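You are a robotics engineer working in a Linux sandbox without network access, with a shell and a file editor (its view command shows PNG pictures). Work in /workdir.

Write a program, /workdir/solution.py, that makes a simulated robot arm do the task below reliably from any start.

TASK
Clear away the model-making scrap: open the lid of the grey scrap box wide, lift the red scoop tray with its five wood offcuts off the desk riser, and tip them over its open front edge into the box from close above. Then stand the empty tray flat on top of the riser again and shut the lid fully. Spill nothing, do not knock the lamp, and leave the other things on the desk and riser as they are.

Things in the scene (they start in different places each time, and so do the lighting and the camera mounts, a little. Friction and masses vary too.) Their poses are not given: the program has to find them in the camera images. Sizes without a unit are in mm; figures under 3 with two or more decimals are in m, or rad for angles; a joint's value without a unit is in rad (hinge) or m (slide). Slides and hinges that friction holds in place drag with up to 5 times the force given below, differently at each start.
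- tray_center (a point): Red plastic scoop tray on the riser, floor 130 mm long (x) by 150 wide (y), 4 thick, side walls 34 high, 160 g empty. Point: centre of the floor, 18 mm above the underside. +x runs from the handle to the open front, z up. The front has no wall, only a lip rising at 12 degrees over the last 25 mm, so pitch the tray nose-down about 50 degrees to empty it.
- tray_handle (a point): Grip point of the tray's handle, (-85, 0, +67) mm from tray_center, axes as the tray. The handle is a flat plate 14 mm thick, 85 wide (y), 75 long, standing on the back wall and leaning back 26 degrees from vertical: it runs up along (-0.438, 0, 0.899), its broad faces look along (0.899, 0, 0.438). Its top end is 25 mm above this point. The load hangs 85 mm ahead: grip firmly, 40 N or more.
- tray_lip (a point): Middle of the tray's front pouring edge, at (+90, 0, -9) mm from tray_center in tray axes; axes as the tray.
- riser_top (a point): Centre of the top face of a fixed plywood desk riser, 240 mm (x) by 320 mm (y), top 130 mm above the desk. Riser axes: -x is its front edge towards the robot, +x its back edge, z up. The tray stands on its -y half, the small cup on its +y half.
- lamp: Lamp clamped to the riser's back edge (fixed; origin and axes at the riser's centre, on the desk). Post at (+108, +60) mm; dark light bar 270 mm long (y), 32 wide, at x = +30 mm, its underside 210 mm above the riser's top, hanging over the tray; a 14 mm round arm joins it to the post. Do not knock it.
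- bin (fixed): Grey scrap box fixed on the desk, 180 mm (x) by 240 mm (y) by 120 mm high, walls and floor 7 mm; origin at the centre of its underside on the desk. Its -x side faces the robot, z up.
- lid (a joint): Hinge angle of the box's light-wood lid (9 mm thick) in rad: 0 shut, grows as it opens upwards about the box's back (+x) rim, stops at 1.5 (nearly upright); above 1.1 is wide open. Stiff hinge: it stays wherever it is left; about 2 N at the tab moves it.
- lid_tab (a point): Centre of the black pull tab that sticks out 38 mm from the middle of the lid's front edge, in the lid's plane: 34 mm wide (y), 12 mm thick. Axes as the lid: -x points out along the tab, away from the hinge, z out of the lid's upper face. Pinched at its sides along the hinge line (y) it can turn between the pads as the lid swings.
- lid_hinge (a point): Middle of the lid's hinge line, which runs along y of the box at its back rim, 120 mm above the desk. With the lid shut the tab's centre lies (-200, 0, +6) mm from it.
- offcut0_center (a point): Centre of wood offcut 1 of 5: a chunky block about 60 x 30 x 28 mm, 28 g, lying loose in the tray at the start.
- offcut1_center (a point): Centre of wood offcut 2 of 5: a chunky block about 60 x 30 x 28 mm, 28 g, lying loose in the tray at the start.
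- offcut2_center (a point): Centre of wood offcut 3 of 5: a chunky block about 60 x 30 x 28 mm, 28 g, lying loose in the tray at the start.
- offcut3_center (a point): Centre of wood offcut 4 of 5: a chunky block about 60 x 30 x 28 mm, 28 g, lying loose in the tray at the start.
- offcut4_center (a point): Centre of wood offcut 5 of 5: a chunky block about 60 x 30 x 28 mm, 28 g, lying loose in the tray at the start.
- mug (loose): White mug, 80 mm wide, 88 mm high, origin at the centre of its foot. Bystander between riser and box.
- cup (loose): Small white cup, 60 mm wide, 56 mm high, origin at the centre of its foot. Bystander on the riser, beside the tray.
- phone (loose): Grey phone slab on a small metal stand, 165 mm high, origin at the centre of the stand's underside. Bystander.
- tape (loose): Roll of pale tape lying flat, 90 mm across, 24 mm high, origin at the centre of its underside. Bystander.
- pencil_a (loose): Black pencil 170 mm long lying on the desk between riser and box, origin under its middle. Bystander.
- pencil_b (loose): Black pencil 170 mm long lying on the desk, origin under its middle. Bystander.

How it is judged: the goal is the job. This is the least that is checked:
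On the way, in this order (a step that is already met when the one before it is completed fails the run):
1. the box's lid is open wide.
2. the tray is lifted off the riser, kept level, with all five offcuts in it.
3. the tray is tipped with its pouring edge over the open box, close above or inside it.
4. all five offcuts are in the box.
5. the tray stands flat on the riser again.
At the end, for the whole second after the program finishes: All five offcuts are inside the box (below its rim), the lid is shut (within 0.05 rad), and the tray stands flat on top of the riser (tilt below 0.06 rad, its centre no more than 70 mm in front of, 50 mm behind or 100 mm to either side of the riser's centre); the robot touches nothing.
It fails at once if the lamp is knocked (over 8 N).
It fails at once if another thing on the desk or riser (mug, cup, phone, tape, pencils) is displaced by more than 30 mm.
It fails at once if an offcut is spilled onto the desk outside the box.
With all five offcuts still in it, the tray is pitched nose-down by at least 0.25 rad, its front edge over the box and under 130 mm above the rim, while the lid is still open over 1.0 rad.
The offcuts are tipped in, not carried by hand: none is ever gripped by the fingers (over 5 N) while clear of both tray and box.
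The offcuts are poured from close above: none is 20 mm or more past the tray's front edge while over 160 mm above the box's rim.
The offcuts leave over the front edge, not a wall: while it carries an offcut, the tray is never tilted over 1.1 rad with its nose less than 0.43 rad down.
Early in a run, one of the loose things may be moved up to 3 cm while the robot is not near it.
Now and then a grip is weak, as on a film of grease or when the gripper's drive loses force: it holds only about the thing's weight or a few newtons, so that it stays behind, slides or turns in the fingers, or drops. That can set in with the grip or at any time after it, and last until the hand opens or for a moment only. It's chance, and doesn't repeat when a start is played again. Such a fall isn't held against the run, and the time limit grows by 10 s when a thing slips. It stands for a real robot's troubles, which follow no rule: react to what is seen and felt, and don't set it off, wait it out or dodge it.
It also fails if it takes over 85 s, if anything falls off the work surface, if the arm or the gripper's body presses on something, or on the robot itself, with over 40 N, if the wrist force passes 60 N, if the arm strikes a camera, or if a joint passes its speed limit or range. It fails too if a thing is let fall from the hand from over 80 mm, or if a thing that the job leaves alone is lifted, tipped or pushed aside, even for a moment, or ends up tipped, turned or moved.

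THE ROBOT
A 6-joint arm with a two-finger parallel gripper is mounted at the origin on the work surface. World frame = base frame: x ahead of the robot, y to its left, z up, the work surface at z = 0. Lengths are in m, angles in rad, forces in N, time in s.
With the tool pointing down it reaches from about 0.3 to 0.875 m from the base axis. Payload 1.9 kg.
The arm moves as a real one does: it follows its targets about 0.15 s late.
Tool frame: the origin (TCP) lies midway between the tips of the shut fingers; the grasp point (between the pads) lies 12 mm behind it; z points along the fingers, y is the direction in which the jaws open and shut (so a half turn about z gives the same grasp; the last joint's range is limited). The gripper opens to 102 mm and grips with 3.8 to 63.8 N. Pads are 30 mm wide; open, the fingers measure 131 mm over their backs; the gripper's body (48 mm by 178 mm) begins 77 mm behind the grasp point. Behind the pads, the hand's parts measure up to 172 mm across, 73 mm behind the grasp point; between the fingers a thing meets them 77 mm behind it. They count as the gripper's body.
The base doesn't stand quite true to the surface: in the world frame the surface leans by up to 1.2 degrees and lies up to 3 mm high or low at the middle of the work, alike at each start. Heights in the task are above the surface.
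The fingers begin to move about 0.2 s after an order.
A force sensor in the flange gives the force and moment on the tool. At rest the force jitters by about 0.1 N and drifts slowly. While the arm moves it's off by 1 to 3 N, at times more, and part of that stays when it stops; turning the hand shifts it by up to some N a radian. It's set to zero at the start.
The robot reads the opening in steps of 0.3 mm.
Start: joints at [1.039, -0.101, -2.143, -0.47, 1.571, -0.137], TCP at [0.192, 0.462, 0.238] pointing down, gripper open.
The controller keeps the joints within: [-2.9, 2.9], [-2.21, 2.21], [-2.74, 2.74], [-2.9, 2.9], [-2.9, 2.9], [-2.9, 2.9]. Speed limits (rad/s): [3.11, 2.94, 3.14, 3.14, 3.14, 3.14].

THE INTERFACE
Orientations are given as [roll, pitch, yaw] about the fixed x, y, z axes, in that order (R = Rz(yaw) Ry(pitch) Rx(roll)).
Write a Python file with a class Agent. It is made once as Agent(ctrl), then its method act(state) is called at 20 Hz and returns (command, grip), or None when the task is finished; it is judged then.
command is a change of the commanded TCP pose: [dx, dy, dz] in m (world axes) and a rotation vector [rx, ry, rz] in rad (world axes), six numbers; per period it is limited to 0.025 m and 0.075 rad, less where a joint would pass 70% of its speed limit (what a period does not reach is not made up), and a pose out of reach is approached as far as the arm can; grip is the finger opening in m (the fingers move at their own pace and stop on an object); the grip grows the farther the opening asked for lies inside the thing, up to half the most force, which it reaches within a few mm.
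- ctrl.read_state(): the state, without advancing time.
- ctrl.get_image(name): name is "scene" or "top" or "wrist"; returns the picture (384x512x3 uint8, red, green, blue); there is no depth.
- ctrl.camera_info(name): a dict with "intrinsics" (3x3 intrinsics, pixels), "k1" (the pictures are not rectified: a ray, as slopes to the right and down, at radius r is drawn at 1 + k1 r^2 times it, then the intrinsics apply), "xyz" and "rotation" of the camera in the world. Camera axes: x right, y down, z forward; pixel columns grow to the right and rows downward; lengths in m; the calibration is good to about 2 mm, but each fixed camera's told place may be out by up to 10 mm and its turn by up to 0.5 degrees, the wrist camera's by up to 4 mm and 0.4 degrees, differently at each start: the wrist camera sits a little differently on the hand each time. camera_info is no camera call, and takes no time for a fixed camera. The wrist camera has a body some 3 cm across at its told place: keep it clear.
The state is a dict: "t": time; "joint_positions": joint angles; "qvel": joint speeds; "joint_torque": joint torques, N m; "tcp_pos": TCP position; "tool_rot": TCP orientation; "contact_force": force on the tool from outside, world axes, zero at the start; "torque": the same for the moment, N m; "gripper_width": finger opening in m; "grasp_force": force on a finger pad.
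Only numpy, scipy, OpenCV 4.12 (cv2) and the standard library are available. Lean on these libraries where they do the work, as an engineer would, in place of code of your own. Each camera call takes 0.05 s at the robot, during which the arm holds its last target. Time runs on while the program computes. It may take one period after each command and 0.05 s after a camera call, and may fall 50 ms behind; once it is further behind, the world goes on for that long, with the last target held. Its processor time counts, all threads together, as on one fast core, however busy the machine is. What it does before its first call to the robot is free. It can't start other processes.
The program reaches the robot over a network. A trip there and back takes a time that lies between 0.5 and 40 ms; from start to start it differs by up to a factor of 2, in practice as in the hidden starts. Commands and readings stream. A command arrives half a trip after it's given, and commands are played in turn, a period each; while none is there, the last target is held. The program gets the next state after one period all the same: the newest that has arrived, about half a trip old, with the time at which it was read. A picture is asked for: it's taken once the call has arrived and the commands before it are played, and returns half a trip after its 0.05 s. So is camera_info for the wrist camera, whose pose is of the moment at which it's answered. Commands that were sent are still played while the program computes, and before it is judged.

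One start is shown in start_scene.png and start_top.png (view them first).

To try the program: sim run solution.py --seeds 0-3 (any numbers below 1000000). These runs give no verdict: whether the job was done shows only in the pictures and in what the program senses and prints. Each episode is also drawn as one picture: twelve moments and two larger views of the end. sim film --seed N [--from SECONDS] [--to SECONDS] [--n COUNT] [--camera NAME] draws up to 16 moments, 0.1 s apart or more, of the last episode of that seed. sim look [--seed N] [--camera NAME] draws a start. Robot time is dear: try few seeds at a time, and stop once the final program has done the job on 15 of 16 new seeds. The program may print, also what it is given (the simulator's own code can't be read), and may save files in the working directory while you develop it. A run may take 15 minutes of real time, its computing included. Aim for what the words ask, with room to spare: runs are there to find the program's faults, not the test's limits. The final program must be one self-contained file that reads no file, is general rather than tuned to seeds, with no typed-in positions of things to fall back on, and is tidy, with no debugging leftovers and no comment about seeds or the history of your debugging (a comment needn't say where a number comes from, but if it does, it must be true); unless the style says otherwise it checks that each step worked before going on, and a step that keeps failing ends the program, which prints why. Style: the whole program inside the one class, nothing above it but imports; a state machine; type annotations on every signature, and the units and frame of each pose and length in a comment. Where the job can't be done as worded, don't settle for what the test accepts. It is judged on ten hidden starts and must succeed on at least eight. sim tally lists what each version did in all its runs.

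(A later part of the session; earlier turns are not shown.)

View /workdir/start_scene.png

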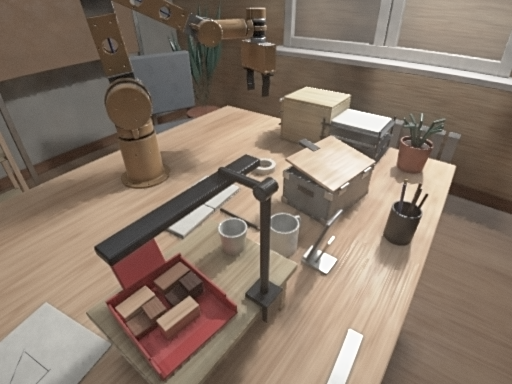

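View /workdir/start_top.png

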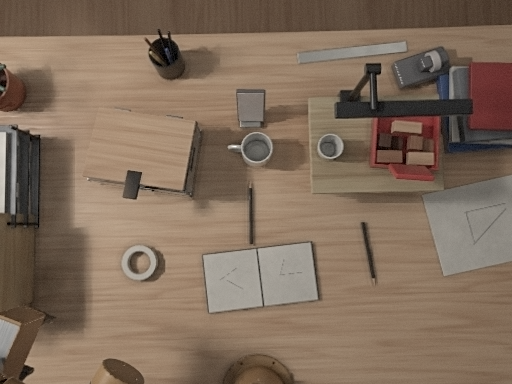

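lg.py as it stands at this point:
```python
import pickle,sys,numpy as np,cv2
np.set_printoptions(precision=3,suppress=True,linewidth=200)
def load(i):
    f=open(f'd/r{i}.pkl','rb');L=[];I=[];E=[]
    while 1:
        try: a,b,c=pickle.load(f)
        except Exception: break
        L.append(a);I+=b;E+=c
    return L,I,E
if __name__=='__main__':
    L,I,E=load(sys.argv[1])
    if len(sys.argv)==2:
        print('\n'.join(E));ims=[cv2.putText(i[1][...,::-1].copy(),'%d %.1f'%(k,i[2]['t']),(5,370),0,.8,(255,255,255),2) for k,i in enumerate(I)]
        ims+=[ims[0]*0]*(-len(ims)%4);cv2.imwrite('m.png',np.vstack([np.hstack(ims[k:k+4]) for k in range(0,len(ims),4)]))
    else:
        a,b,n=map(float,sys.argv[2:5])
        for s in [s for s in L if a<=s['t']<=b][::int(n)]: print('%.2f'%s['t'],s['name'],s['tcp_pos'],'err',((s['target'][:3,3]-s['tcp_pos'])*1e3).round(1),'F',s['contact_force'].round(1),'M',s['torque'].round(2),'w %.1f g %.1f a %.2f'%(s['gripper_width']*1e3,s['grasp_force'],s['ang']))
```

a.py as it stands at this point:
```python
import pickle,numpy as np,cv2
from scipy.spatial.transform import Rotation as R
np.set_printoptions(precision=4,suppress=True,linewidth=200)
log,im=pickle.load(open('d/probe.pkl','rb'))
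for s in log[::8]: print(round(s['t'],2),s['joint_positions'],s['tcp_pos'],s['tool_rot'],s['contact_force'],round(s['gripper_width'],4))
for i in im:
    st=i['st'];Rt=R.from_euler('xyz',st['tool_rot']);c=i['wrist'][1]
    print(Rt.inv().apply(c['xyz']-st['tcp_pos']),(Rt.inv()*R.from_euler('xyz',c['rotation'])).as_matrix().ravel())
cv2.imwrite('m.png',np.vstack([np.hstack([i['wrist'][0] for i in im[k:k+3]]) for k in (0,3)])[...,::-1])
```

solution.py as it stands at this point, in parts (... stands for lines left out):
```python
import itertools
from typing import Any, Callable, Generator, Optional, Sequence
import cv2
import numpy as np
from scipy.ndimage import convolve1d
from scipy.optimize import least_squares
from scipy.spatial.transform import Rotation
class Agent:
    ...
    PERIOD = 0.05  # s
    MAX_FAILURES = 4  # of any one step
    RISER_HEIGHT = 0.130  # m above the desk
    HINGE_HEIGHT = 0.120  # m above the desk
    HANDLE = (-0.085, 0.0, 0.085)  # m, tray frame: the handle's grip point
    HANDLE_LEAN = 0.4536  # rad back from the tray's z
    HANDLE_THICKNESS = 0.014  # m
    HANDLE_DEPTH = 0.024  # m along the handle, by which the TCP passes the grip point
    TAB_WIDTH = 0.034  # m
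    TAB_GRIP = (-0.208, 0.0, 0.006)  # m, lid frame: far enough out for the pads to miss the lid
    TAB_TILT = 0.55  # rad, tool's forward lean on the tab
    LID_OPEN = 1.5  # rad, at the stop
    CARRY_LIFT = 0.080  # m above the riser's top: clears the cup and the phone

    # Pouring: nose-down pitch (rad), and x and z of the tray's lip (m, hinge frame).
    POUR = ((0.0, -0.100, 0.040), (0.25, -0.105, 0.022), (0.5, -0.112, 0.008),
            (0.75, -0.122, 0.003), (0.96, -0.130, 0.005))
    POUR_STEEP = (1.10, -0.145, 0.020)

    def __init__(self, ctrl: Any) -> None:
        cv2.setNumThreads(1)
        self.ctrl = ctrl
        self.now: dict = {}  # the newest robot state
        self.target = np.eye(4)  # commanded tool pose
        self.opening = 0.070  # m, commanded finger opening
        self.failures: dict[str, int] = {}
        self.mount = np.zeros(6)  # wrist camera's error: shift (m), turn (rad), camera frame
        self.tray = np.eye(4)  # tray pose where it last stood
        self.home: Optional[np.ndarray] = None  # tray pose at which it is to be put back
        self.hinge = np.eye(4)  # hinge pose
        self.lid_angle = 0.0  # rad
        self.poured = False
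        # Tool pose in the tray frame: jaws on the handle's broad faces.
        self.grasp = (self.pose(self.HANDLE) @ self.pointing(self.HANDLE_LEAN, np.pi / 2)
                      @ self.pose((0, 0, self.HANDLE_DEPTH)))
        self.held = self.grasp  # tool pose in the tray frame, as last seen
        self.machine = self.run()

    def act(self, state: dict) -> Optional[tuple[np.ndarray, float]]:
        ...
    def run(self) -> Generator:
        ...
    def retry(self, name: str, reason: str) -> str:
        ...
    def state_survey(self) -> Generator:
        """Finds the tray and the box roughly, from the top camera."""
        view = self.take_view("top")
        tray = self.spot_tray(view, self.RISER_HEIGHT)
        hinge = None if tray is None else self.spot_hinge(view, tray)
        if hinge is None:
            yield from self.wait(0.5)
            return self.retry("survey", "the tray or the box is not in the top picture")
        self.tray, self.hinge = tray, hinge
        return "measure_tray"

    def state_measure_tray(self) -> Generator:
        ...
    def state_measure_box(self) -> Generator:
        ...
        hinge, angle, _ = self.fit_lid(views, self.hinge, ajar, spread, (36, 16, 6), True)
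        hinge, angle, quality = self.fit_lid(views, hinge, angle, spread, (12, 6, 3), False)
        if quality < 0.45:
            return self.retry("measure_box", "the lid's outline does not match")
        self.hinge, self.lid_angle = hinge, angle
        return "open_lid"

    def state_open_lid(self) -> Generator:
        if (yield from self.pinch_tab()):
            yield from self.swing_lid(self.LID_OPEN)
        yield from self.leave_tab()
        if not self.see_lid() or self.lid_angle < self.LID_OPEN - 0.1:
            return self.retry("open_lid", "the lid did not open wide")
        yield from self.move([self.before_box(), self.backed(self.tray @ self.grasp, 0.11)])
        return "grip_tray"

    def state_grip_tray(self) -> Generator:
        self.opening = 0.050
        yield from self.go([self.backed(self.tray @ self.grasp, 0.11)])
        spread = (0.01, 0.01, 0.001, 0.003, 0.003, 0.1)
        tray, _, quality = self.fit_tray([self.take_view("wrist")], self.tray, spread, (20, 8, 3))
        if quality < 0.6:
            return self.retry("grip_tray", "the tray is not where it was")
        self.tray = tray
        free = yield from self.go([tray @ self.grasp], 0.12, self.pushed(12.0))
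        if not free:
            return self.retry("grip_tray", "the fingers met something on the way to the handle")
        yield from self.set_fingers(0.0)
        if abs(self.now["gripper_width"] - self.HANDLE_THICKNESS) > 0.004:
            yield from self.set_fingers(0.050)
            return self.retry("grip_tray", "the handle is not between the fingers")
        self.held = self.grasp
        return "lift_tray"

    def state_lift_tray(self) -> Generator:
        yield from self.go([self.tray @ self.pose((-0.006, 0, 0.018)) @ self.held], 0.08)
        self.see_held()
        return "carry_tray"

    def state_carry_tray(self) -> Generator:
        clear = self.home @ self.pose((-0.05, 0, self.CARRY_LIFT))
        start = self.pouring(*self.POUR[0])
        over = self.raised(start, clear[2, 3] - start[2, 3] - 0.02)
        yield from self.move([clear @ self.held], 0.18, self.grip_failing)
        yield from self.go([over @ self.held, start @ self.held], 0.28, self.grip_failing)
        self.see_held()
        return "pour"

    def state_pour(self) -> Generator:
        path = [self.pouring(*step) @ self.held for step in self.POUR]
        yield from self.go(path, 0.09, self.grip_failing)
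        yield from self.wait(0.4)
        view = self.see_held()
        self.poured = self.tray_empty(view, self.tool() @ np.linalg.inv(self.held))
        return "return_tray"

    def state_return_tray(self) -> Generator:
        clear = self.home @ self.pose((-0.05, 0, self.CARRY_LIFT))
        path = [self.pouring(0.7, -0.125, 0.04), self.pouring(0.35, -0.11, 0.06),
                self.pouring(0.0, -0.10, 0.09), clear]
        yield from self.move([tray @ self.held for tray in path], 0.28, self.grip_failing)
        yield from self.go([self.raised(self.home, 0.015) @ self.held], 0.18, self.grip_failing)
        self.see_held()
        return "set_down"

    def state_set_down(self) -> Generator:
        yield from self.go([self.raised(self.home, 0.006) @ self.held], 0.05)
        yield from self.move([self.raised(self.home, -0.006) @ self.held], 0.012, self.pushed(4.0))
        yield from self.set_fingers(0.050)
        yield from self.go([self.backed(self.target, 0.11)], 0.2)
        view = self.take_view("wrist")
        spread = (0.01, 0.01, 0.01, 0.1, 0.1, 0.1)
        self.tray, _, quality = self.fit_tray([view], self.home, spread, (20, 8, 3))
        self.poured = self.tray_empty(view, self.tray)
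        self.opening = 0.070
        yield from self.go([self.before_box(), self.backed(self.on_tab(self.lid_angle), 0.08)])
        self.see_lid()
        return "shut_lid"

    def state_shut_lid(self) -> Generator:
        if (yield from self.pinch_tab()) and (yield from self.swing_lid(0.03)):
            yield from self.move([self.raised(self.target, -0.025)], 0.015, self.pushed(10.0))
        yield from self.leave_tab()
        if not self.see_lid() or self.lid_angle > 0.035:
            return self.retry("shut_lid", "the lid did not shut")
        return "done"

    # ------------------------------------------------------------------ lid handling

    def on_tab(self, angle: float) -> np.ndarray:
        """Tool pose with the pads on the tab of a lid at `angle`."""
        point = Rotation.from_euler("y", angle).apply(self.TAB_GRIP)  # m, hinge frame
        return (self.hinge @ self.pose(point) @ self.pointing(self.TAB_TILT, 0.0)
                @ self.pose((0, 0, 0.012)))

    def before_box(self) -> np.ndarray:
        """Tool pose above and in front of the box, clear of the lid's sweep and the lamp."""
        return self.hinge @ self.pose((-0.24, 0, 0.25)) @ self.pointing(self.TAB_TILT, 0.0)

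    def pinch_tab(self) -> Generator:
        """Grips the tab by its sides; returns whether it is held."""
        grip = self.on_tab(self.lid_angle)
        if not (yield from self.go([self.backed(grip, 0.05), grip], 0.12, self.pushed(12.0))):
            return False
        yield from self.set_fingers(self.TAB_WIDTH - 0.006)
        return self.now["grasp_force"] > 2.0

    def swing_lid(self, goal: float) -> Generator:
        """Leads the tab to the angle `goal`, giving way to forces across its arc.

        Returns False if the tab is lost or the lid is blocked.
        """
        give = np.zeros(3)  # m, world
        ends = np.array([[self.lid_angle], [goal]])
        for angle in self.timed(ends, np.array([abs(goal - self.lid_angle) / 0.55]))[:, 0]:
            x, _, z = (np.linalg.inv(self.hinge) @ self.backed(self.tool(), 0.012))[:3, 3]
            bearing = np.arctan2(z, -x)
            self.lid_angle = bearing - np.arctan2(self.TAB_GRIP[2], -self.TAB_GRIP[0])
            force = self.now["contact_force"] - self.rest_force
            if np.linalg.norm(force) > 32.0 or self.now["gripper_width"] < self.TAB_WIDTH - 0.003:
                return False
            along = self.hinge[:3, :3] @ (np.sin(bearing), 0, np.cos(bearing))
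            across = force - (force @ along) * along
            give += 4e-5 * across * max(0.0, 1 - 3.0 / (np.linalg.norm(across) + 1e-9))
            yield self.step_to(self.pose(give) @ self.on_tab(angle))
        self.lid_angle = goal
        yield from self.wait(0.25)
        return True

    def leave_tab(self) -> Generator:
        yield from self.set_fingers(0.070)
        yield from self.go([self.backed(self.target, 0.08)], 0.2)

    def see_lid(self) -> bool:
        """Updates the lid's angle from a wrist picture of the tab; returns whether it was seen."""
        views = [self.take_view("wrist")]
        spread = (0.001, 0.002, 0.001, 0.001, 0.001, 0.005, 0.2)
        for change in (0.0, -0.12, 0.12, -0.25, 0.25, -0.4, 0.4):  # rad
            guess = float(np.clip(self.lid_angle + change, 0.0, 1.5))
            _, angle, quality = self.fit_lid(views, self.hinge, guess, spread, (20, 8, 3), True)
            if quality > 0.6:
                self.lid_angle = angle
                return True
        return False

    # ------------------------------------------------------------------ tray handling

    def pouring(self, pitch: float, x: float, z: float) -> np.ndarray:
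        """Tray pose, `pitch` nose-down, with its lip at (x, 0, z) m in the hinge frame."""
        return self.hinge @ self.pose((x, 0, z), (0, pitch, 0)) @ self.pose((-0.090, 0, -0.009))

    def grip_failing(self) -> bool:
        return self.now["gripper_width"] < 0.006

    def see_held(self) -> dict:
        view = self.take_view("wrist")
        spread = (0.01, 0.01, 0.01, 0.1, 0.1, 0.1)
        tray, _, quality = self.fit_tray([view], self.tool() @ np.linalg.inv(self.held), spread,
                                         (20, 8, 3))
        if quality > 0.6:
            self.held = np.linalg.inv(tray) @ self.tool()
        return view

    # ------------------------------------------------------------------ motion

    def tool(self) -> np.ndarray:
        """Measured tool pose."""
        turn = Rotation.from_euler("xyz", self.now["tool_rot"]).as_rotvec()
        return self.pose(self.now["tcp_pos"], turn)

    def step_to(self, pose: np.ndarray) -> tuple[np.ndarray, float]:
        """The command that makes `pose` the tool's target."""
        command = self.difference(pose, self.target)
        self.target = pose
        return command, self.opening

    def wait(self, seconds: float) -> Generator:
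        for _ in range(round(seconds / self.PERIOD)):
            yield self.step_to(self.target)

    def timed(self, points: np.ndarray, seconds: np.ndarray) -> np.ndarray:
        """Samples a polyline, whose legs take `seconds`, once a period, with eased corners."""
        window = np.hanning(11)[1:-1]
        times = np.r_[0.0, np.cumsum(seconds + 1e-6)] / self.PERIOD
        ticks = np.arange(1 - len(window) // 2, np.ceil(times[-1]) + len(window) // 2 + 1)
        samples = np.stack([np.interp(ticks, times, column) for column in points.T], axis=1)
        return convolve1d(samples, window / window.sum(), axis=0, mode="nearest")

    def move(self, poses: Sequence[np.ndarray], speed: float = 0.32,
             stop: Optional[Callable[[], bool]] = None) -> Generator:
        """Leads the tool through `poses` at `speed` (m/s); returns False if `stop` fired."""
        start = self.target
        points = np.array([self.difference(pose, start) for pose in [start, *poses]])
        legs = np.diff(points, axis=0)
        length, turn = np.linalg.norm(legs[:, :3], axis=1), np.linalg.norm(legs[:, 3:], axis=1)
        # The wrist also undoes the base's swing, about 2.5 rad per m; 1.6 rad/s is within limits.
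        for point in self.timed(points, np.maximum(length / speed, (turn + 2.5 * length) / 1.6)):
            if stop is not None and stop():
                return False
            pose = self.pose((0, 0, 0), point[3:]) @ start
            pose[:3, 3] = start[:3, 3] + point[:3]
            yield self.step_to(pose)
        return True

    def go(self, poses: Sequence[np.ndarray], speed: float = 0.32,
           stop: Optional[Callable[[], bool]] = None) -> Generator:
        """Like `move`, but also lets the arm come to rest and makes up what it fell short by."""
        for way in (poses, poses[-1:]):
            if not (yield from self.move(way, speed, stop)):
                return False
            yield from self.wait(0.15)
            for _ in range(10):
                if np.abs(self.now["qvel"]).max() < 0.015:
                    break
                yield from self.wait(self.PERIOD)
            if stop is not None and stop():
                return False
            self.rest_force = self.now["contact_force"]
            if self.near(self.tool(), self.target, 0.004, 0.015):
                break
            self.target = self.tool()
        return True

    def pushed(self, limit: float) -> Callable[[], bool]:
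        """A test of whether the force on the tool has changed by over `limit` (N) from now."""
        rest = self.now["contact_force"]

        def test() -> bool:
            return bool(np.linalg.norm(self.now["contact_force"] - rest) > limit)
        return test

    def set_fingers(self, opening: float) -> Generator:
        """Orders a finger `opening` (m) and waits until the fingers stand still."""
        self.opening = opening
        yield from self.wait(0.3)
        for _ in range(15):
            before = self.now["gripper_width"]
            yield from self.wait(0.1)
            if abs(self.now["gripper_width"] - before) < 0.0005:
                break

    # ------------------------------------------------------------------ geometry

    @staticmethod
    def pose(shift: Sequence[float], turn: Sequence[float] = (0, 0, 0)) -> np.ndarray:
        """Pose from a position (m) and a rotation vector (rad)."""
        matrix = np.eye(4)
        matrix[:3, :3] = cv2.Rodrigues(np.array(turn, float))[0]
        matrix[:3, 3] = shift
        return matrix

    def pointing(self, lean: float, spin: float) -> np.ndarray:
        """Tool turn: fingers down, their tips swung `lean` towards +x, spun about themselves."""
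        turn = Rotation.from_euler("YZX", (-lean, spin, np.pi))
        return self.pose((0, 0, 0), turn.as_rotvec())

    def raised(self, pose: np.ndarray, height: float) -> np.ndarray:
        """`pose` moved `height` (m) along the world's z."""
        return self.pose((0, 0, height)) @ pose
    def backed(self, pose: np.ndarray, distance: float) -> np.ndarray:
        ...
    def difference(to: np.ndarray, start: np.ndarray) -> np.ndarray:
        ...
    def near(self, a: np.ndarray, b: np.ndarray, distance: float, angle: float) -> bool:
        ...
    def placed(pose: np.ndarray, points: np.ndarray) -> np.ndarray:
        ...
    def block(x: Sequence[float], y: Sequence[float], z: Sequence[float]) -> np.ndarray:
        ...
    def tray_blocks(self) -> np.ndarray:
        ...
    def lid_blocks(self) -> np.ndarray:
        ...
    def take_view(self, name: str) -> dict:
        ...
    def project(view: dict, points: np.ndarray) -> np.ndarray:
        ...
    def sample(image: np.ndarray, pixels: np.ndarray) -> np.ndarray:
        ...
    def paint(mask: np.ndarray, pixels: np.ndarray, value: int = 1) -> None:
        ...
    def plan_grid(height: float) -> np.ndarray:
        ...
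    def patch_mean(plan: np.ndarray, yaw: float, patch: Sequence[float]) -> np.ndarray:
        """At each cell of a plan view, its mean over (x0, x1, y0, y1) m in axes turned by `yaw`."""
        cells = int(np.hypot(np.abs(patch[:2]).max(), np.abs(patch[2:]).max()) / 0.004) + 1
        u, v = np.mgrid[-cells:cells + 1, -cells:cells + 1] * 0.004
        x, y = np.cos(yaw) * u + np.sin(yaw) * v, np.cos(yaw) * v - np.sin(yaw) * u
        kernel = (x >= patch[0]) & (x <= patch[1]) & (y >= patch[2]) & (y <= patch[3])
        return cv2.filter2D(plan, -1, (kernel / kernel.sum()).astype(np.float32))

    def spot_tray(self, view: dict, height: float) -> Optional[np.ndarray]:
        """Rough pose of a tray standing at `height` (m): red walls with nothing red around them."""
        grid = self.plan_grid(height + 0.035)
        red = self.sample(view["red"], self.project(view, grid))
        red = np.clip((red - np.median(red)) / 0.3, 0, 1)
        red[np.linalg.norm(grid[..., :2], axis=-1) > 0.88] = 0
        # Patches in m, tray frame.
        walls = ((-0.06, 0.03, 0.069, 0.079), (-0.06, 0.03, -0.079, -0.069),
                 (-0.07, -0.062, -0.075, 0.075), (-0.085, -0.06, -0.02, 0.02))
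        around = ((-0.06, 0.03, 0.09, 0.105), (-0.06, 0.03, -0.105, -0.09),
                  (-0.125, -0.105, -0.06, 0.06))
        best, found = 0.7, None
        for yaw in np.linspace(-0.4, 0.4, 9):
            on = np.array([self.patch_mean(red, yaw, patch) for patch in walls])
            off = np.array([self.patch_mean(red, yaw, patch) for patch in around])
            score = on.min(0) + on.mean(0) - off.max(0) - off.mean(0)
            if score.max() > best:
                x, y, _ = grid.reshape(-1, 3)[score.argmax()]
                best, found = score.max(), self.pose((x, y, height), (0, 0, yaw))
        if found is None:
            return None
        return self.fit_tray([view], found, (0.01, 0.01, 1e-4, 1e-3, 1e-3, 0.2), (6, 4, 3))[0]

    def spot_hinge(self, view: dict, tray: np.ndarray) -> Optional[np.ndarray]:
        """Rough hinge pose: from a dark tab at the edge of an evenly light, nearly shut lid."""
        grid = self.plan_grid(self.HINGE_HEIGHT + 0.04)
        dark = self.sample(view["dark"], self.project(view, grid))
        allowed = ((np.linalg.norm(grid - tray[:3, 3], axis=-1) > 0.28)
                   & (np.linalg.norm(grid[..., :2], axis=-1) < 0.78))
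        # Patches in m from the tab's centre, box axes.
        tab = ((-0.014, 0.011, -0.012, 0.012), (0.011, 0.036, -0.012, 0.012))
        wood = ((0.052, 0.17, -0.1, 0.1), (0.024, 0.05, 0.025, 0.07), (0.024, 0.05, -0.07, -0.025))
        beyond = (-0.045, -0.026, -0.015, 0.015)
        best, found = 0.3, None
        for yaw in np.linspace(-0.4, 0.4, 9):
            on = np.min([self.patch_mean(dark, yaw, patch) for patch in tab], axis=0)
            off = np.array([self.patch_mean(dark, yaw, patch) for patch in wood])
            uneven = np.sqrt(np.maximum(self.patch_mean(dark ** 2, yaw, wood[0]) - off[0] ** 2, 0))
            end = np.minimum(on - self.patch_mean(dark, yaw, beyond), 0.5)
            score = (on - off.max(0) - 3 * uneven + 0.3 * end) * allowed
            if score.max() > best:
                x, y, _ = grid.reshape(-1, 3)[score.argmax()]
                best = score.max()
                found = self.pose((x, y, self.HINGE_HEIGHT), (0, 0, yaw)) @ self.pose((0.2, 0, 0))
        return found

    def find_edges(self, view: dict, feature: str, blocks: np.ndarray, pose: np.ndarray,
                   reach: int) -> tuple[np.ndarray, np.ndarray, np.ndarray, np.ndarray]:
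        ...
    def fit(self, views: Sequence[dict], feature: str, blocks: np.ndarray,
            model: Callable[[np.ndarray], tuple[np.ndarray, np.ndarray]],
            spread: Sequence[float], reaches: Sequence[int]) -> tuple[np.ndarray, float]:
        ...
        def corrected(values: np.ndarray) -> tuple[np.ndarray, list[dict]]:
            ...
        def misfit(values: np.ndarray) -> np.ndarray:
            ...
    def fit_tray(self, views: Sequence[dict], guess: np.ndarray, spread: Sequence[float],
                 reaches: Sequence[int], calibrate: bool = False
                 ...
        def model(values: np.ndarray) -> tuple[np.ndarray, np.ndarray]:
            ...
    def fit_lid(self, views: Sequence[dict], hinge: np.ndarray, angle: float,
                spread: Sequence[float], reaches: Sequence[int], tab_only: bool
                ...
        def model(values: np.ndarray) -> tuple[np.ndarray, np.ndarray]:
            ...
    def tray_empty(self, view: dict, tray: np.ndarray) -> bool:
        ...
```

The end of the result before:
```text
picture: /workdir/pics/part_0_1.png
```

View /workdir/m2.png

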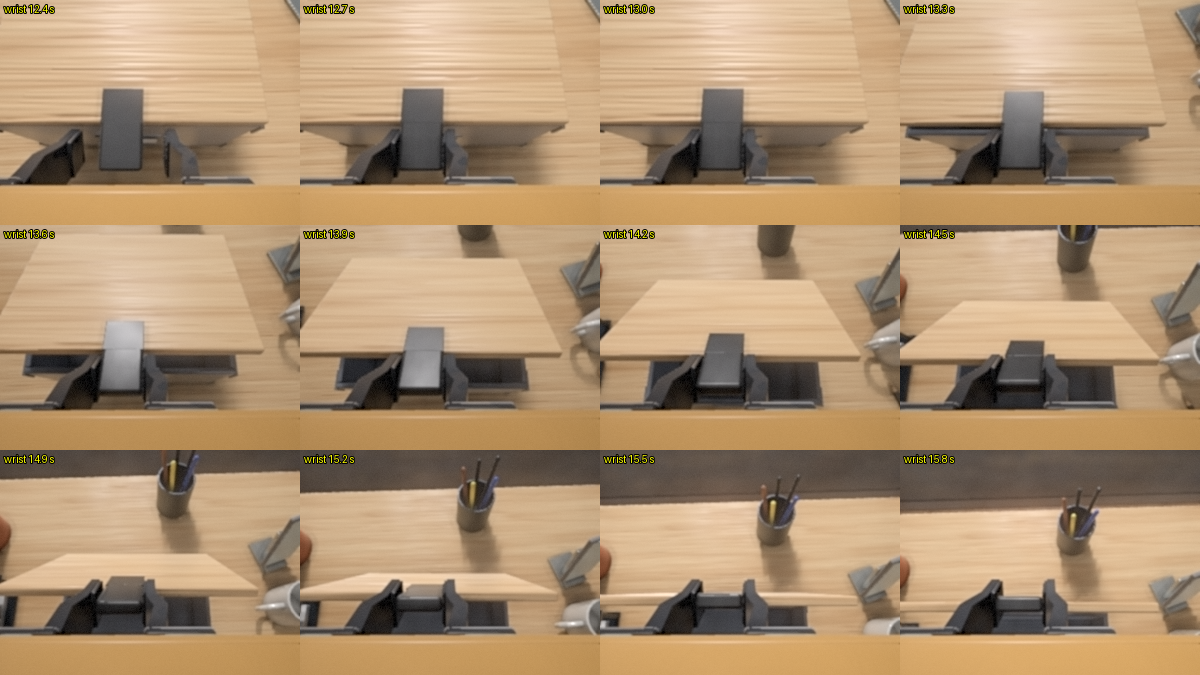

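```bash
cd /workdir; cat > pk.py <<'E'
from lg import *
import itertools
for i in sys.argv[1:]:
    L,I,E=load(i);print(i,' '.join('%s@%.0f:%.0f'%(n,g[0]['t'],max(np.linalg.norm(s['contact_force']) for s in g)) for n,g in [(n,list(g)) for n,g in itertools.groupby(L,lambda s:s['name'])][2:]))
    print('    lid',[e.split('ang ')[1] for e in E if ' lid im' in e][1:],'trayq',[e.split('q ')[1][:4] for e in E if ' tray im' in e],[e.split()[-1] for e in E if 'empty' in e])
E
python3 pk.py 21611470 21611472 21612659; python3 lg.py 21611472 | grep -v state
cat > ik.py <<'E'
import numpy as np,itertools
from scipy.spatial.transform import Rotation as R
from scipy.optimize import least_squares
from solution import Agent
np.set_printoptions(precision=2,suppress=True)
ax=np.array([[0,0,1],[0,1,0],[0,-1,0],[0,1,0],[1,0,0],[0,0,-1]]);q0=np.array([0,0,0,np.pi/2,np.pi/2,0])
off=[[0,.0683,.287],[0,0,.3561],[0,0,.3591],[.2112,0,0],[0,0,-.24],[0,0,0]]
def fk(q):
    r=R.identity();p=np.zeros(3);P=[]
    for j in range(6): r=r*R.from_rotvec(ax[j]*(q[j]-q0[j]));p=p+r.apply(off[j]);P.append(p)
    return P,r
def ik(T):
    def f(q): P,r=fk(q);return np.r_[P[-1]-T[:3,3],.3*(r*R.from_matrix(T[:3,:3]).inv()).as_rotvec()]
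    s=least_squares(f,[np.arctan2(T[1,3],T[0,3]),-.1,-2.1,-.47,1.57,-.5]);return s.x,np.abs(s.fun).max(),fk(s.x)[0][2]
if __name__=='__main__':
  A=Agent(None)
  for name in ('shut.55','shut.7','open','pour','steep'):
    o=[]
    for x,y,yaw in itertools.product((.56,.66),(-.33,-.22,.22,.33),(-.25,.25)):
        A.hinge=A.pose((x,y,.12),(0,0,yaw))@A.pose((.09,0,0));A.TAB_TILT={'shut.55':.55,'shut.7':.7}.get(name,.2)
        T=A.on_tab(0) if name[:4]=='shut' else A.backed(A.on_tab(1.5),.08) if name=='open' else A.pouring(*(A.POUR[-1] if name=='pour' else A.POUR_STEEP))@A.grasp
        q,e,p=ik(T);o.append(np.r_[q,e*1e3,np.hypot(*p[:2]),p[2]])
    print(name,np.min(o,0),np.max(o,0))
E
python3 ik.py
```

```text
21611470 open_lid@8:19 grip_tray@18:2 lift_tray@21:3 carry_tray@22:5 pour@26:4 return_tray@28:4 set_down@32:11 shut_lid@39:37
    lid ['0.039 q 0.80', '1.432 q 0.79', '1.418 q 0.79', '0.074 q 0.88', '-0.020 q 0.97'] trayq ['0.89', '0.91', '0.92', '0.89', '0.87', '0.82', '0.89', '0.94'] ['True', 'True']
21611472 open_lid@9:26 grip_tray@18:2 lift_tray@21:5 carry_tray@22:6 pour@25:6 return_tray@28:4 set_down@32:12 shut_lid@39:36
    lid ['0.167 q 0.80', '1.443 q 0.84', '1.436 q 0.84', '-0.023 q 0.82'] trayq ['0.90', '0.96', '0.97', '0.90', '0.85', '0.84', '0.90', '0.89'] ['True', 'True']
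21612659 open_lid@9:14 grip_tray@18:3 lift_tray@21:4 carry_tray@22:5 pour@25:6 return_tray@28:5 set_down@32:11 shut_lid@39:21
    lid ['0.116 q 0.86', '1.433 q 0.83', '1.418 q 0.79', '0.030 q 1.00'] trayq ['0.89', '0.94', '0.93', '0.91', '0.90', '0.91', '0.96', '0.90'] ['True', 'True']
0.00   tray im 0 [ 0.6319  0.2023  0.13    0.      0.     -0.1238] q 0.90 inhand [0. 0. 0. 0. 0. 0.]
5.19   tray im 2 [ 0.6286  0.209   0.1334 -0.0037  0.0014 -0.1346] q 0.96 inhand [ 0.0001  0.0031  0.0001  0.0062 -0.0001  0.    ]
8.69   lid im 4 [ 0.7218 -0.2507  0.1215  0.0029  0.0001  0.1996] ang 0.120 q 0.95
8.69   lid im 4 [ 0.7157 -0.2546  0.1237 -0.0026 -0.0004  0.1873] ang 0.167 q 0.80
15.32   lid im 5 [ 0.7221 -0.2507  0.1235 -0.0026 -0.0004  0.1871] ang 1.443 q 0.84
18.71   tray im 6 [ 0.6287  0.2093  0.1336 -0.0038  0.0002 -0.1345] q 0.97 inhand [ 0.0001  0.0031  0.0001  0.0062 -0.0001  0.    ]
21.68   tray im 7 [ 0.6237  0.2105  0.1511  0.0185  0.0092 -0.1302] q 0.90 inhand [ 0.001   0.0002 -0.0002  0.0213  0.0103  0.0046]
25.46   tray im 8 [ 0.5285 -0.289   0.1588 -0.0169 -0.0023  0.1932] q 0.85 inhand [0.0011 0.0013 0.0027 0.0087 0.0099 0.0116]
28.04   tray im 9 [ 0.5288 -0.2906  0.1962 -0.0903  0.9592  0.1742] q 0.84 inhand [0.0012 0.0002 0.0012 0.009  0.0123 0.0155]
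28.04   empty True
32.33   tray im 10 [ 0.6041  0.2119  0.1469 -0.0111 -0.0006 -0.1484] q 0.90 inhand [ 0.0017 -0.0002 -0.0014  0.0012  0.0109  0.0026]
35.95   tray im 11 [ 0.6062  0.2122  0.1301 -0.0173 -0.0142 -0.1388] q 0.89 inhand [ 0.0001  0.0031  0.0001  0.0062 -0.0001  0.    ]
35.95   empty True
38.98   lid im 12 [ 0.7243 -0.2529  0.1236 -0.0026 -0.0004  0.1871] ang 1.436 q 0.84
47.71   lid im 13 [ 0.7195 -0.254   0.1237 -0.0026 -0.0004  0.189 ] ang -0.023 q 0.82
shut.55 [-0.63  1.9  -1.02 -1.82 -1.25 -0.59  0.    0.42 -0.2 ] [ 0.42  2.32  0.   -1.1   4.91  0.79 14.54  0.55 -0.17]
shut.7 [-0.59  1.79 -0.83 -1.8  -1.18 -2.9   0.    0.46 -0.2 ] [  0.42   2.32   0.     2.16   4.91   0.7  134.64   0.7    0.13]
open [-0.58  1.12 -1.54 -1.27 -1.46 -0.57  0.    0.49  0.12] [ 0.4   1.44 -0.77 -0.83  4.78  0.75  0.    0.64  0.13]
pour [-0.96 -4.32 -6.28 -3.46 -1.49 -1.58  0.    0.26 -0.02] [ 0.68  2.01  0.   -0.82  2.06  1.42 50.5   0.67  0.18]
steep [-3.66 -3.69 -6.28 -3.49 -1.41 -1.7   0.    0.26 -0.01] [ 0.71  1.99  0.   -0.69  5.08  1.79 38.76  0.68  0.24]
```

```bash
cd /workdir; sed -i 's/    return P,r$/    return P,r*R.from_euler("x",np.pi)/' ik.py; python3 ik.py; python3 - <<'E'
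s=open('solution.py').read()
def sub(a,b,new):
    global s
    i=s.index(a);j=s.index(b,i);s=s[:i]+new+s[j:]
sub("    TAB_TILT =","    CARRY_LIFT",'''    TAB_PINCH = 15.0  # N: moves a stiff lid, yet slips long before the wrist is overloaded
    LID_OPEN = 1.44  # rad, short of the hard stop
    LID_CLEAR = 1.37  # rad, from which the lid is out of the pouring hand's way
''')
s=s.replace("        self.failures:","        self.rest_force = np.zeros(3)  # N, world: the reading when the arm last came to rest\n        self.failures:",1)
sub("    def state_open_lid","    # ------------------------------------------------------------------ motion",'''    def state_open_lid(self) -> Generator:
        if (yield from self.pinch_tab()):
            yield from self.swing_lid(self.LID_OPEN)
        yield from self.leave_tab()
        if not self.see_lid() or self.lid_angle < self.LID_CLEAR:
            return self.retry("open_lid", "the lid did not open wide")
        yield from self.move([self.before_box(), self.backed(self.tray @ self.grasp, 0.11)])
        return "grip_tray"

    def state_grip_tray(self) -> Generator:
        self.opening = 0.050
        yield from self.go([self.backed(self.tray @ self.grasp, 0.11)])
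        spread = (0.01, 0.01, 0.001, 0.003, 0.003, 0.1)
        tray, _, quality = self.fit_tray([self.take_view("wrist")], self.tray, spread, (20, 8, 3))
        if quality < 0.55:
            return self.retry("find_tray", "the tray is not where it was")
        self.tray = tray
        if not (yield from self.go([tray @ self.grasp], 0.10, self.pushed(10.0))):
            return self.retry("grip_tray", "the fingers met something on the way to the handle")
        yield from self.set_fingers(0.0)
        if self.grip_weak():
            yield from self.set_fingers(0.050)
            return self.retry("grip_tray", "the handle is not gripped firmly")
        self.held = self.grasp
        return "lift_tray"

    def state_lift_tray(self) -> Generator:
        """Lifts the tray a little and checks that it has come along."""
        yield from self.go([self.raised(self.backed(self.target, 0.012), 0.008)], 0.08)
        if self.see_held(self.take_view("wrist")) and not self.slipped():
            return "return_tray" if self.poured else "carry_tray"
        yield from self.put_down(self.tray)
        return self.retry("grip_tray", "the tray slipped as it was lifted")

    def state_carry_tray(self) -> Generator:
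        """Draws the tray out from under the lamp and takes it, level, over the box."""
        yield from self.go([self.carrying(self.tray) @ self.held], 0.16, self.grip_weak)
        if self.grip_weak() or not self.see_held(self.take_view("wrist")) or self.slipped():
            yield from self.put_down(self.tray)
            return self.retry("grip_tray", "the tray slipped as it was drawn out")
        start = self.pouring(*self.POUR[0])
        path = [self.raised(start, 0.04) @ self.held, start @ self.held]
        arrived = yield from self.go(path, 0.30, self.grip_lost)
        if not arrived or not self.see_held(self.take_view("wrist")):
            return self.retry("find_tray", "the tray was lost on the way to the box")
        return "pour"

    def state_pour(self) -> Generator:
        """Tips the tray about its lip, and rocks it more steeply while anything stays in it."""
        steps = self.POUR
        while True:
            path = [self.pouring(*step) @ self.held for step in steps]
            yield from self.go(path, 0.08, self.pushed(15.0))
            yield from self.wait(0.3)
            view = self.take_view("wrist")
            if not self.see_held(view):
                return self.retry("find_tray", "the tray was lost over the box")
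            self.poured = self.tray_empty(view, self.in_hand())
            if self.poured:
                break
            if self.retry("pour", "offcuts stay in the tray") == "failed":
                return "failed"
            steps = (self.POUR[2], self.POUR[-1], self.POUR_STEEP)
        yield from self.move([self.pouring(*step) @ self.held for step in self.POUR_EXIT])
        return "return_tray"

    def state_return_tray(self) -> Generator:
        """Takes the tray to just above its place on the riser and stands it there."""
        here, there = self.target @ np.linalg.inv(self.held), self.carrying(self.home)
        if not self.near(here, self.home, 0.08, 0.3):
            here = self.raised(here, max(0.0, there[2, 3] - here[2, 3]))
            yield from self.move([here @ self.held, there @ self.held], 0.30, self.grip_lost)
        yield from self.go([self.raised(self.home, 0.015) @ self.held], 0.16, self.grip_lost)
        if self.grip_lost():
            return self.retry("find_tray", "the tray was lost on the way to the riser")
        yield from self.put_down(self.home)
        return "check_tray"

    def state_check_tray(self) -> Generator:
        """Checks that the tray stands empty and flat in its place, then goes over to the lid."""
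        yield from self.go([self.backed(self.target, 0.11)], 0.2)
        view = self.take_view("wrist")
        spread = (0.01, 0.01, 0.003, 0.02, 0.02, 0.1)
        tray, _, quality = self.fit_tray([view], self.tray, spread, (20, 8, 3))
        if quality < 0.55:
            return self.retry("find_tray", "the tray is not where it was put")
        self.tray, self.poured = tray, self.tray_empty(view, tray)
        if not self.poured or not self.near(tray, self.home, 0.015, 0.05):
            return self.retry("grip_tray", "the tray does not stand empty and flat in its place")
        self.opening = 0.070
        yield from self.go([self.before_box(), self.backed(self.on_tab(self.lid_angle), 0.08)])
        self.see_lid()
        return "shut_lid"

    def state_find_tray(self) -> Generator:
        """Looks for a tray that has left the hand: from the top camera, then from close by."""
        yield from self.set_fingers(0.070)
        above = self.raised(self.backed(self.target, 0.05), max(0.0, 0.30 - self.target[2, 3]))
        bearing = np.arctan2(above[1, 3], above[0, 3])
        aside = (self.pose((0, 0, 0), (0, 0, bearing - np.copysign(0.7, bearing)))
                 @ self.pose((0.42, 0, 0.36)) @ self.pointing(0.0, np.pi / 2))  # m from the base
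        yield from self.go([above, aside])
        top = self.take_view("top")
        tray = self.spot_tray(top, self.home[2, 3], 0.9)
        if tray is None or not self.near(tray, self.home, 0.13, np.pi):
            tray = self.spot_tray(top, self.home[2, 3] - self.RISER_HEIGHT, 0.9)
        if tray is None:
            return self.retry("find_tray", "no upright tray is to be seen")
        look = self.backed(tray @ self.grasp, 0.13)
        yield from self.go([self.raised(look, max(0.0, 0.32 - look[2, 3])),
                            self.raised(look, max(0.0, 0.26 - look[2, 3]))])  # m, world z
        view = self.take_view("wrist")
        spread = (0.03, 0.03, 0.03, 0.2, 0.2, 0.3)
        fits = [self.fit_tray([view], tray @ self.pose((0, 0, 0.07 * abs(pitch)), (0, pitch, 0)),
                              spread, (36, 20, 10, 5, 3)) for pitch in (0.0, 0.5, -0.5)]
        tray, _, quality = fits[int(np.argmax([fit[2] for fit in fits]))]
        if quality < 0.55:
            return self.retry("find_tray", "the fallen tray's outline does not match")
        self.tray, self.poured = tray, self.tray_empty(view, tray)
        return "grip_tray"

    def state_shut_lid(self) -> Generator:
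        if (yield from self.pinch_tab()) and (yield from self.swing_lid(0.04)):
            yield from self.move([self.raised(self.target, -0.028)], 0.02, self.lid_seated)
        yield from self.leave_tab()
        if not self.see_lid() or self.lid_angle > 0.03:
            return self.retry("shut_lid", "the lid did not shut")
        return "done"

    # ------------------------------------------------------------------ lid handling

    def on_tab(self, angle: float) -> np.ndarray:
        """Tool pose with the pads on the tab of a lid at `angle`; it turns partly with the lid."""
        point = Rotation.from_euler("y", angle).apply(self.TAB_GRIP)  # m, hinge frame
        return (self.hinge @ self.pose(point) @ self.pointing(0.65 - 0.3 * angle, 0.0)
                @ self.pose((0, 0, 0.012)))

    def before_box(self) -> np.ndarray:
        """Tool pose above and in front of the box, clear of the lid's sweep and the lamp."""
        return self.hinge @ self.pose((-0.24, 0, 0.25)) @ self.pointing(0.4, 0.0)

    def pinch_tab(self) -> Generator:
        """Grips the tab lightly by its sides; returns whether it is held."""
        grip = self.on_tab(self.lid_angle)
        if not (yield from self.go([self.backed(grip, 0.05), grip], 0.12, self.pushed(10.0))):
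            return False
        yield from self.set_fingers(self.TAB_WIDTH - 0.0005)
        for _ in range(8):
            shortfall = self.TAB_PINCH - self.now["grasp_force"]
            if abs(shortfall) < 3.0:
                return True
            yield from self.set_fingers(self.opening - 5e-5 * shortfall)  # m per N
        return False

    def swing_lid(self, goal: float) -> Generator:
        """Leads the tab to the angle `goal`, giving way to forces across its arc.

        Returns False if the tab is lost or the lid is blocked.
        """
        give = np.zeros(3)  # m, world
        ends = np.array([[self.lid_angle], [goal]])
        for angle in self.timed(ends, np.array([abs(goal - self.lid_angle) / 0.55]))[:, 0]:
            x, _, z = (np.linalg.inv(self.hinge) @ self.backed(self.tool(), 0.012))[:3, 3]
            bearing = np.arctan2(z, -x)
            self.lid_angle = bearing - np.arctan2(self.TAB_GRIP[2], -self.TAB_GRIP[0])
            force = self.now["contact_force"] - self.rest_force
            if np.linalg.norm(force) > 30.0 or self.now["grasp_force"] < 0.5:
                yield self.step_to(self.tool())
                return False
            along = self.hinge[:3, :3] @ (np.sin(bearing), 0, np.cos(bearing))
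            across = force - (force @ along) * along
            give += 4e-5 * across * max(0.0, 1 - 4.0 / (np.linalg.norm(across) + 1e-9))
            yield self.step_to(self.pose(give) @ self.on_tab(angle))
        self.lid_angle = goal
        yield from self.wait(0.25)
        return True

    def lid_seated(self) -> bool:
        """Whether the tab resists being pressed down with more than the hinge's drag."""
        return bool(self.now["contact_force"][2] - self.rest_force[2] > 14.0)

    def leave_tab(self) -> Generator:
        yield from self.set_fingers(0.070)
        yield from self.go([self.backed(self.target, 0.08)], 0.2)

    def see_lid(self) -> bool:
        """Updates the lid's angle from a wrist picture; returns whether the lid was seen."""
        views = [self.take_view("wrist")]
        spread = (1e-4, 0.002, 1e-4, 1e-4, 1e-4, 0.005, 0.2)
        for change in (0.0, -0.12, 0.12, -0.25, 0.25, -0.4, 0.4):  # rad
            guess = float(np.clip(self.lid_angle + change, 0.0, 1.5))
            hinge, angle, quality = self.fit_lid(views, self.hinge, guess, spread, (20, 8, 3), True)
            if quality > 0.55:
                self.lid_angle = self.fit_lid(views, hinge, angle, spread, (6, 3), False)[1]
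                return True
        return False

    # ------------------------------------------------------------------ tray handling

    def pouring(self, pitch: float, x: float, z: float) -> np.ndarray:
        """Tray pose, `pitch` nose-down, with its lip at (x, 0, z) m in the hinge frame."""
        return self.hinge @ self.pose((x, 0, z), (0, pitch, 0)) @ self.pose((-0.090, 0, -0.009))

    def carrying(self, stand: np.ndarray) -> np.ndarray:
        """Level tray pose at carrying height, drawn back 50 mm from the tray pose `stand`."""
        level = self.pose((*stand[:2, 3], self.home[2, 3] + self.CARRY_LIFT),
                          (0, 0, np.arctan2(stand[1, 0], stand[0, 0])))
        return level @ self.pose((-0.05, 0, 0))

    def in_hand(self) -> np.ndarray:
        """Pose of the held tray."""
        return self.tool() @ np.linalg.inv(self.held)

    def grip_lost(self) -> bool:
        return bool(self.now["gripper_width"] < self.HANDLE_THICKNESS / 2)

    def grip_weak(self) -> bool:
        return bool(self.now["grasp_force"] < 20.0
                    or abs(self.now["gripper_width"] - self.HANDLE_THICKNESS) > 0.003)

    def slipped(self) -> bool:
        return self.grip_weak() or not self.near(self.held, self.grasp, 0.007, 0.07)

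    def see_held(self, view: dict) -> bool:
        """Measures how the tray sits in the hand; returns whether it is there."""
        if self.grip_lost():
            return False
        spread = (0.01, 0.01, 0.01, 0.1, 0.1, 0.1)
        handle = self.pose(self.HANDLE)
        for droop in (0.0, 0.2, 0.45):  # rad, nose-down about the handle
            guess = self.in_hand() @ self.pose(self.HANDLE, (0, droop, 0)) @ np.linalg.inv(handle)
            tray, _, quality = self.fit_tray([view], guess, spread, (24, 10, 5, 3))
            if quality > 0.55:
                self.held = np.linalg.inv(tray) @ self.tool()
                return True
        return not self.grip_weak()

    def put_down(self, stand: np.ndarray) -> Generator:
        """Lowers the tray to the pose `stand` until it is felt to touch, and lets go."""
        if self.see_held(self.take_view("wrist")):
            if (yield from self.go([self.raised(stand, 0.005) @ self.held], 0.08, self.pushed(8.0))):
                yield from self.move([self.raised(stand, -0.007) @ self.held], 0.01,
                                     self.pushed(3.5))
        self.tray = stand
        yield from self.set_fingers(0.050)

''')
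s=s.replace("    POUR_STEEP = (1.10, -0.145, 0.020)\n","    POUR_STEEP = (1.10, -0.150, 0.020)\n    POUR_EXIT = ((0.7, -0.125, 0.04), (0.35, -0.11, 0.06), (0.0, -0.10, 0.09))\n")
s=s.replace("""            if stop is not None and stop():
                return False
            pose =""","""            if stop is not None and stop():
                yield from self.halt()
                return False
            pose =""")
s=s.replace("                yield self.step_to(self.tool())\n","                yield from self.halt()\n")
s=s.replace("    def timed(",'''    def halt(self) -> Generator:
        """Takes the target, which runs ahead of the arm, back to where the arm is."""
        start = self.target
        gap = self.difference(self.tool(), start)
        count = int(max(np.linalg.norm(gap[:3]) / 0.015, np.linalg.norm(gap[3:]) / 0.05)) + 1
        for step in range(count):
            yield self.step_to(self.shifted(start, gap * (step + 1) / count))

    def timed(''')
sub("            pose = self.pose((0, 0, 0), point[3:]) @ start","        return True","            yield self.step_to(self.shifted(start, point))\n")
s=s.replace("    def near(",'''    def shifted(self, start: np.ndarray, change: np.ndarray) -> np.ndarray:
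        """The pose whose `difference` from `start` is `change`."""
        pose = self.pose((0, 0, 0), change[3:]) @ start
        pose[:3, 3] = start[:3, 3] + change[:3]
        return pose

    def near(''')
s=s.replace('self.spot_tray(view, self.RISER_HEIGHT)','self.spot_tray(view, self.RISER_HEIGHT, 0.4)')
s=s.replace('''height: float) -> Optional[np.ndarray]:
        """Rough pose of a tray standing at `height` (m): red walls with nothing red around them."""''','''height: float, turn: float) -> Optional[np.ndarray]:
        """Rough pose of a tray at `height` (m), yawed by up to `turn`: from its red walls."""''')
s=s.replace("np.linspace(-0.4, 0.4, 9):\n            on = np.array","np.arange(-turn, turn + 0.01, 0.1):\n            on = np.array")
open('solution.py','w').write(s)
E
cat > dev.sh <<'E'
cat solution.py wrap.txt > dev.py; sim run dev.py --seeds $1 > out.txt; grep -v drawn out.txt | sed 's/(forces.*limit)//'; python3 pk.py $(awk '/ID/{print $2}' out.txt)
E
sh dev.sh 1-2; sh dev.sh 4
```

```text
shut.55 [-1.    0.41 -2.6  -2.23  1.12 -1.2   0.    0.19  0.21] [ 0.73  0.7  -2.01 -1.34  2.09  0.91  0.    0.39  0.28]
shut.7 [-1.05  0.52 -2.57 -2.58  0.99 -1.23  0.    0.18  0.16] [ 0.78  0.91 -2.01 -1.48  2.24  0.9   0.    0.38  0.25]
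open [-0.63  0.14 -1.56 -0.34  1.45 -0.85  0.    0.41  0.59] [ 0.42  0.56 -1.01 -0.12  1.72  0.65  0.    0.55  0.6 ]
pour [-0.62  0.2  -1.52  0.2   1.2  -2.36  0.    0.43  0.57] [ 0.42  0.66 -0.81  0.6   1.87 -0.98  0.    0.58  0.6 ]
steep [-0.6   0.31 -1.3   0.44  1.12 -2.27  0.    0.47  0.6 ] [ 0.41  1.07 -0.    1.14  1.93 -1.05  0.12  0.63  0.63]
seed 1: ran (53.92 s, 0.43 s of it while the program computed)
  peaks : {'wrist_N': 25.92, 'joint_speed': 0.66}
  printed:
    ID 21691074
seed 2: ran (68.71 s, 0.74 s of it while the program computed)
  peaks : {'wrist_N': 17.71, 'joint_speed': 0.68}
  printed:
    ID 21691073
    Trying again at 15.9 s: the lid did not open wide.
    Trying again at 20.7 s: the lid did not open wide.
    Trying again at 28.3 s: the lid did not open wide.
2 run
21691074 open_lid@10:20 grip_tray@22:4 lift_tray@25:4 carry_tray@25:5 pour@30:6 return_tray@34:8 check_tray@39:9 shut_lid@44:31
    lid ['0.002 q 0.57', '1.433 q 0.57', '1.455 q 0.89', '1.419 q 0.48', '1.412 q 0.61', '1.454 q 0.86', '-0.033 q 1.00', '-0.030 q 0.55'] trayq ['0.81', '0.93', '0.93', '0.93', '0.92', '0.91', '0.93', '0.97', '0.98'] ['True', 'True']
21691073 open_lid@8:14 grip_tray@38:2 lift_tray@41:3 carry_tray@42:6 pour@46:5 return_tray@50:10 check_tray@55:4 shut_lid@59:19
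    lid ['0.030 q 0.76', '1.432 q 0.48', '1.338 q 0.40', '1.533 q 0.44', '1.197 q 0.36', '1.533 q 0.44', '0.972 q 0.47', '1.533 q 0.44', '1.435 q 0.52', '1.343 q 0.40', '1.539 q 0.39', '1.196 q 0.46', '1.539 q 0.39', '0.970 q 0.60', '1.022 q 0.41', '1.112 q 0.39', '0.844 q 0.33', '1.226 q 0.60', '1.225 q 0.39', '1.273 q 0.41', '1.154 q 0.19', '1.375 q 0.61', '1.376 q 0.28', '1.437 q 0.45', '1.252 q 0.20', '1.472 q 0.80', '1.491 q 0.70', '-0.012 q 0.84', '-0.014 q 0.92'] trayq ['0.95', '0.90', '0.98', '0.91', '0.90', '0.81', '0.83', '0.88', '0.89'] ['True', 'True']
seed 4: ran (50.03 s, 0.42 s of it while the program computed)
  peaks : {'wrist_N': 24.96, 'joint_speed': 0.66}
  printed:
    ID 21695495
1 run
21695495 open_lid@9:17 grip_tray@19:2 lift_tray@22:5 carry_tray@23:7 pour@26:5 return_tray@30:6 check_tray@36:6 shut_lid@40:26
    lid ['0.179 q 0.75', '1.451 q 0.67', '1.464 q 0.82', '1.452 q 0.57', '1.465 q 0.89', '-0.010 q 0.87', '-0.012 q 0.91'] trayq ['0.86', '0.94', '0.97', '0.91', '0.91', '0.88', '0.85', '0.92', '0.89'] ['True', 'True']
```

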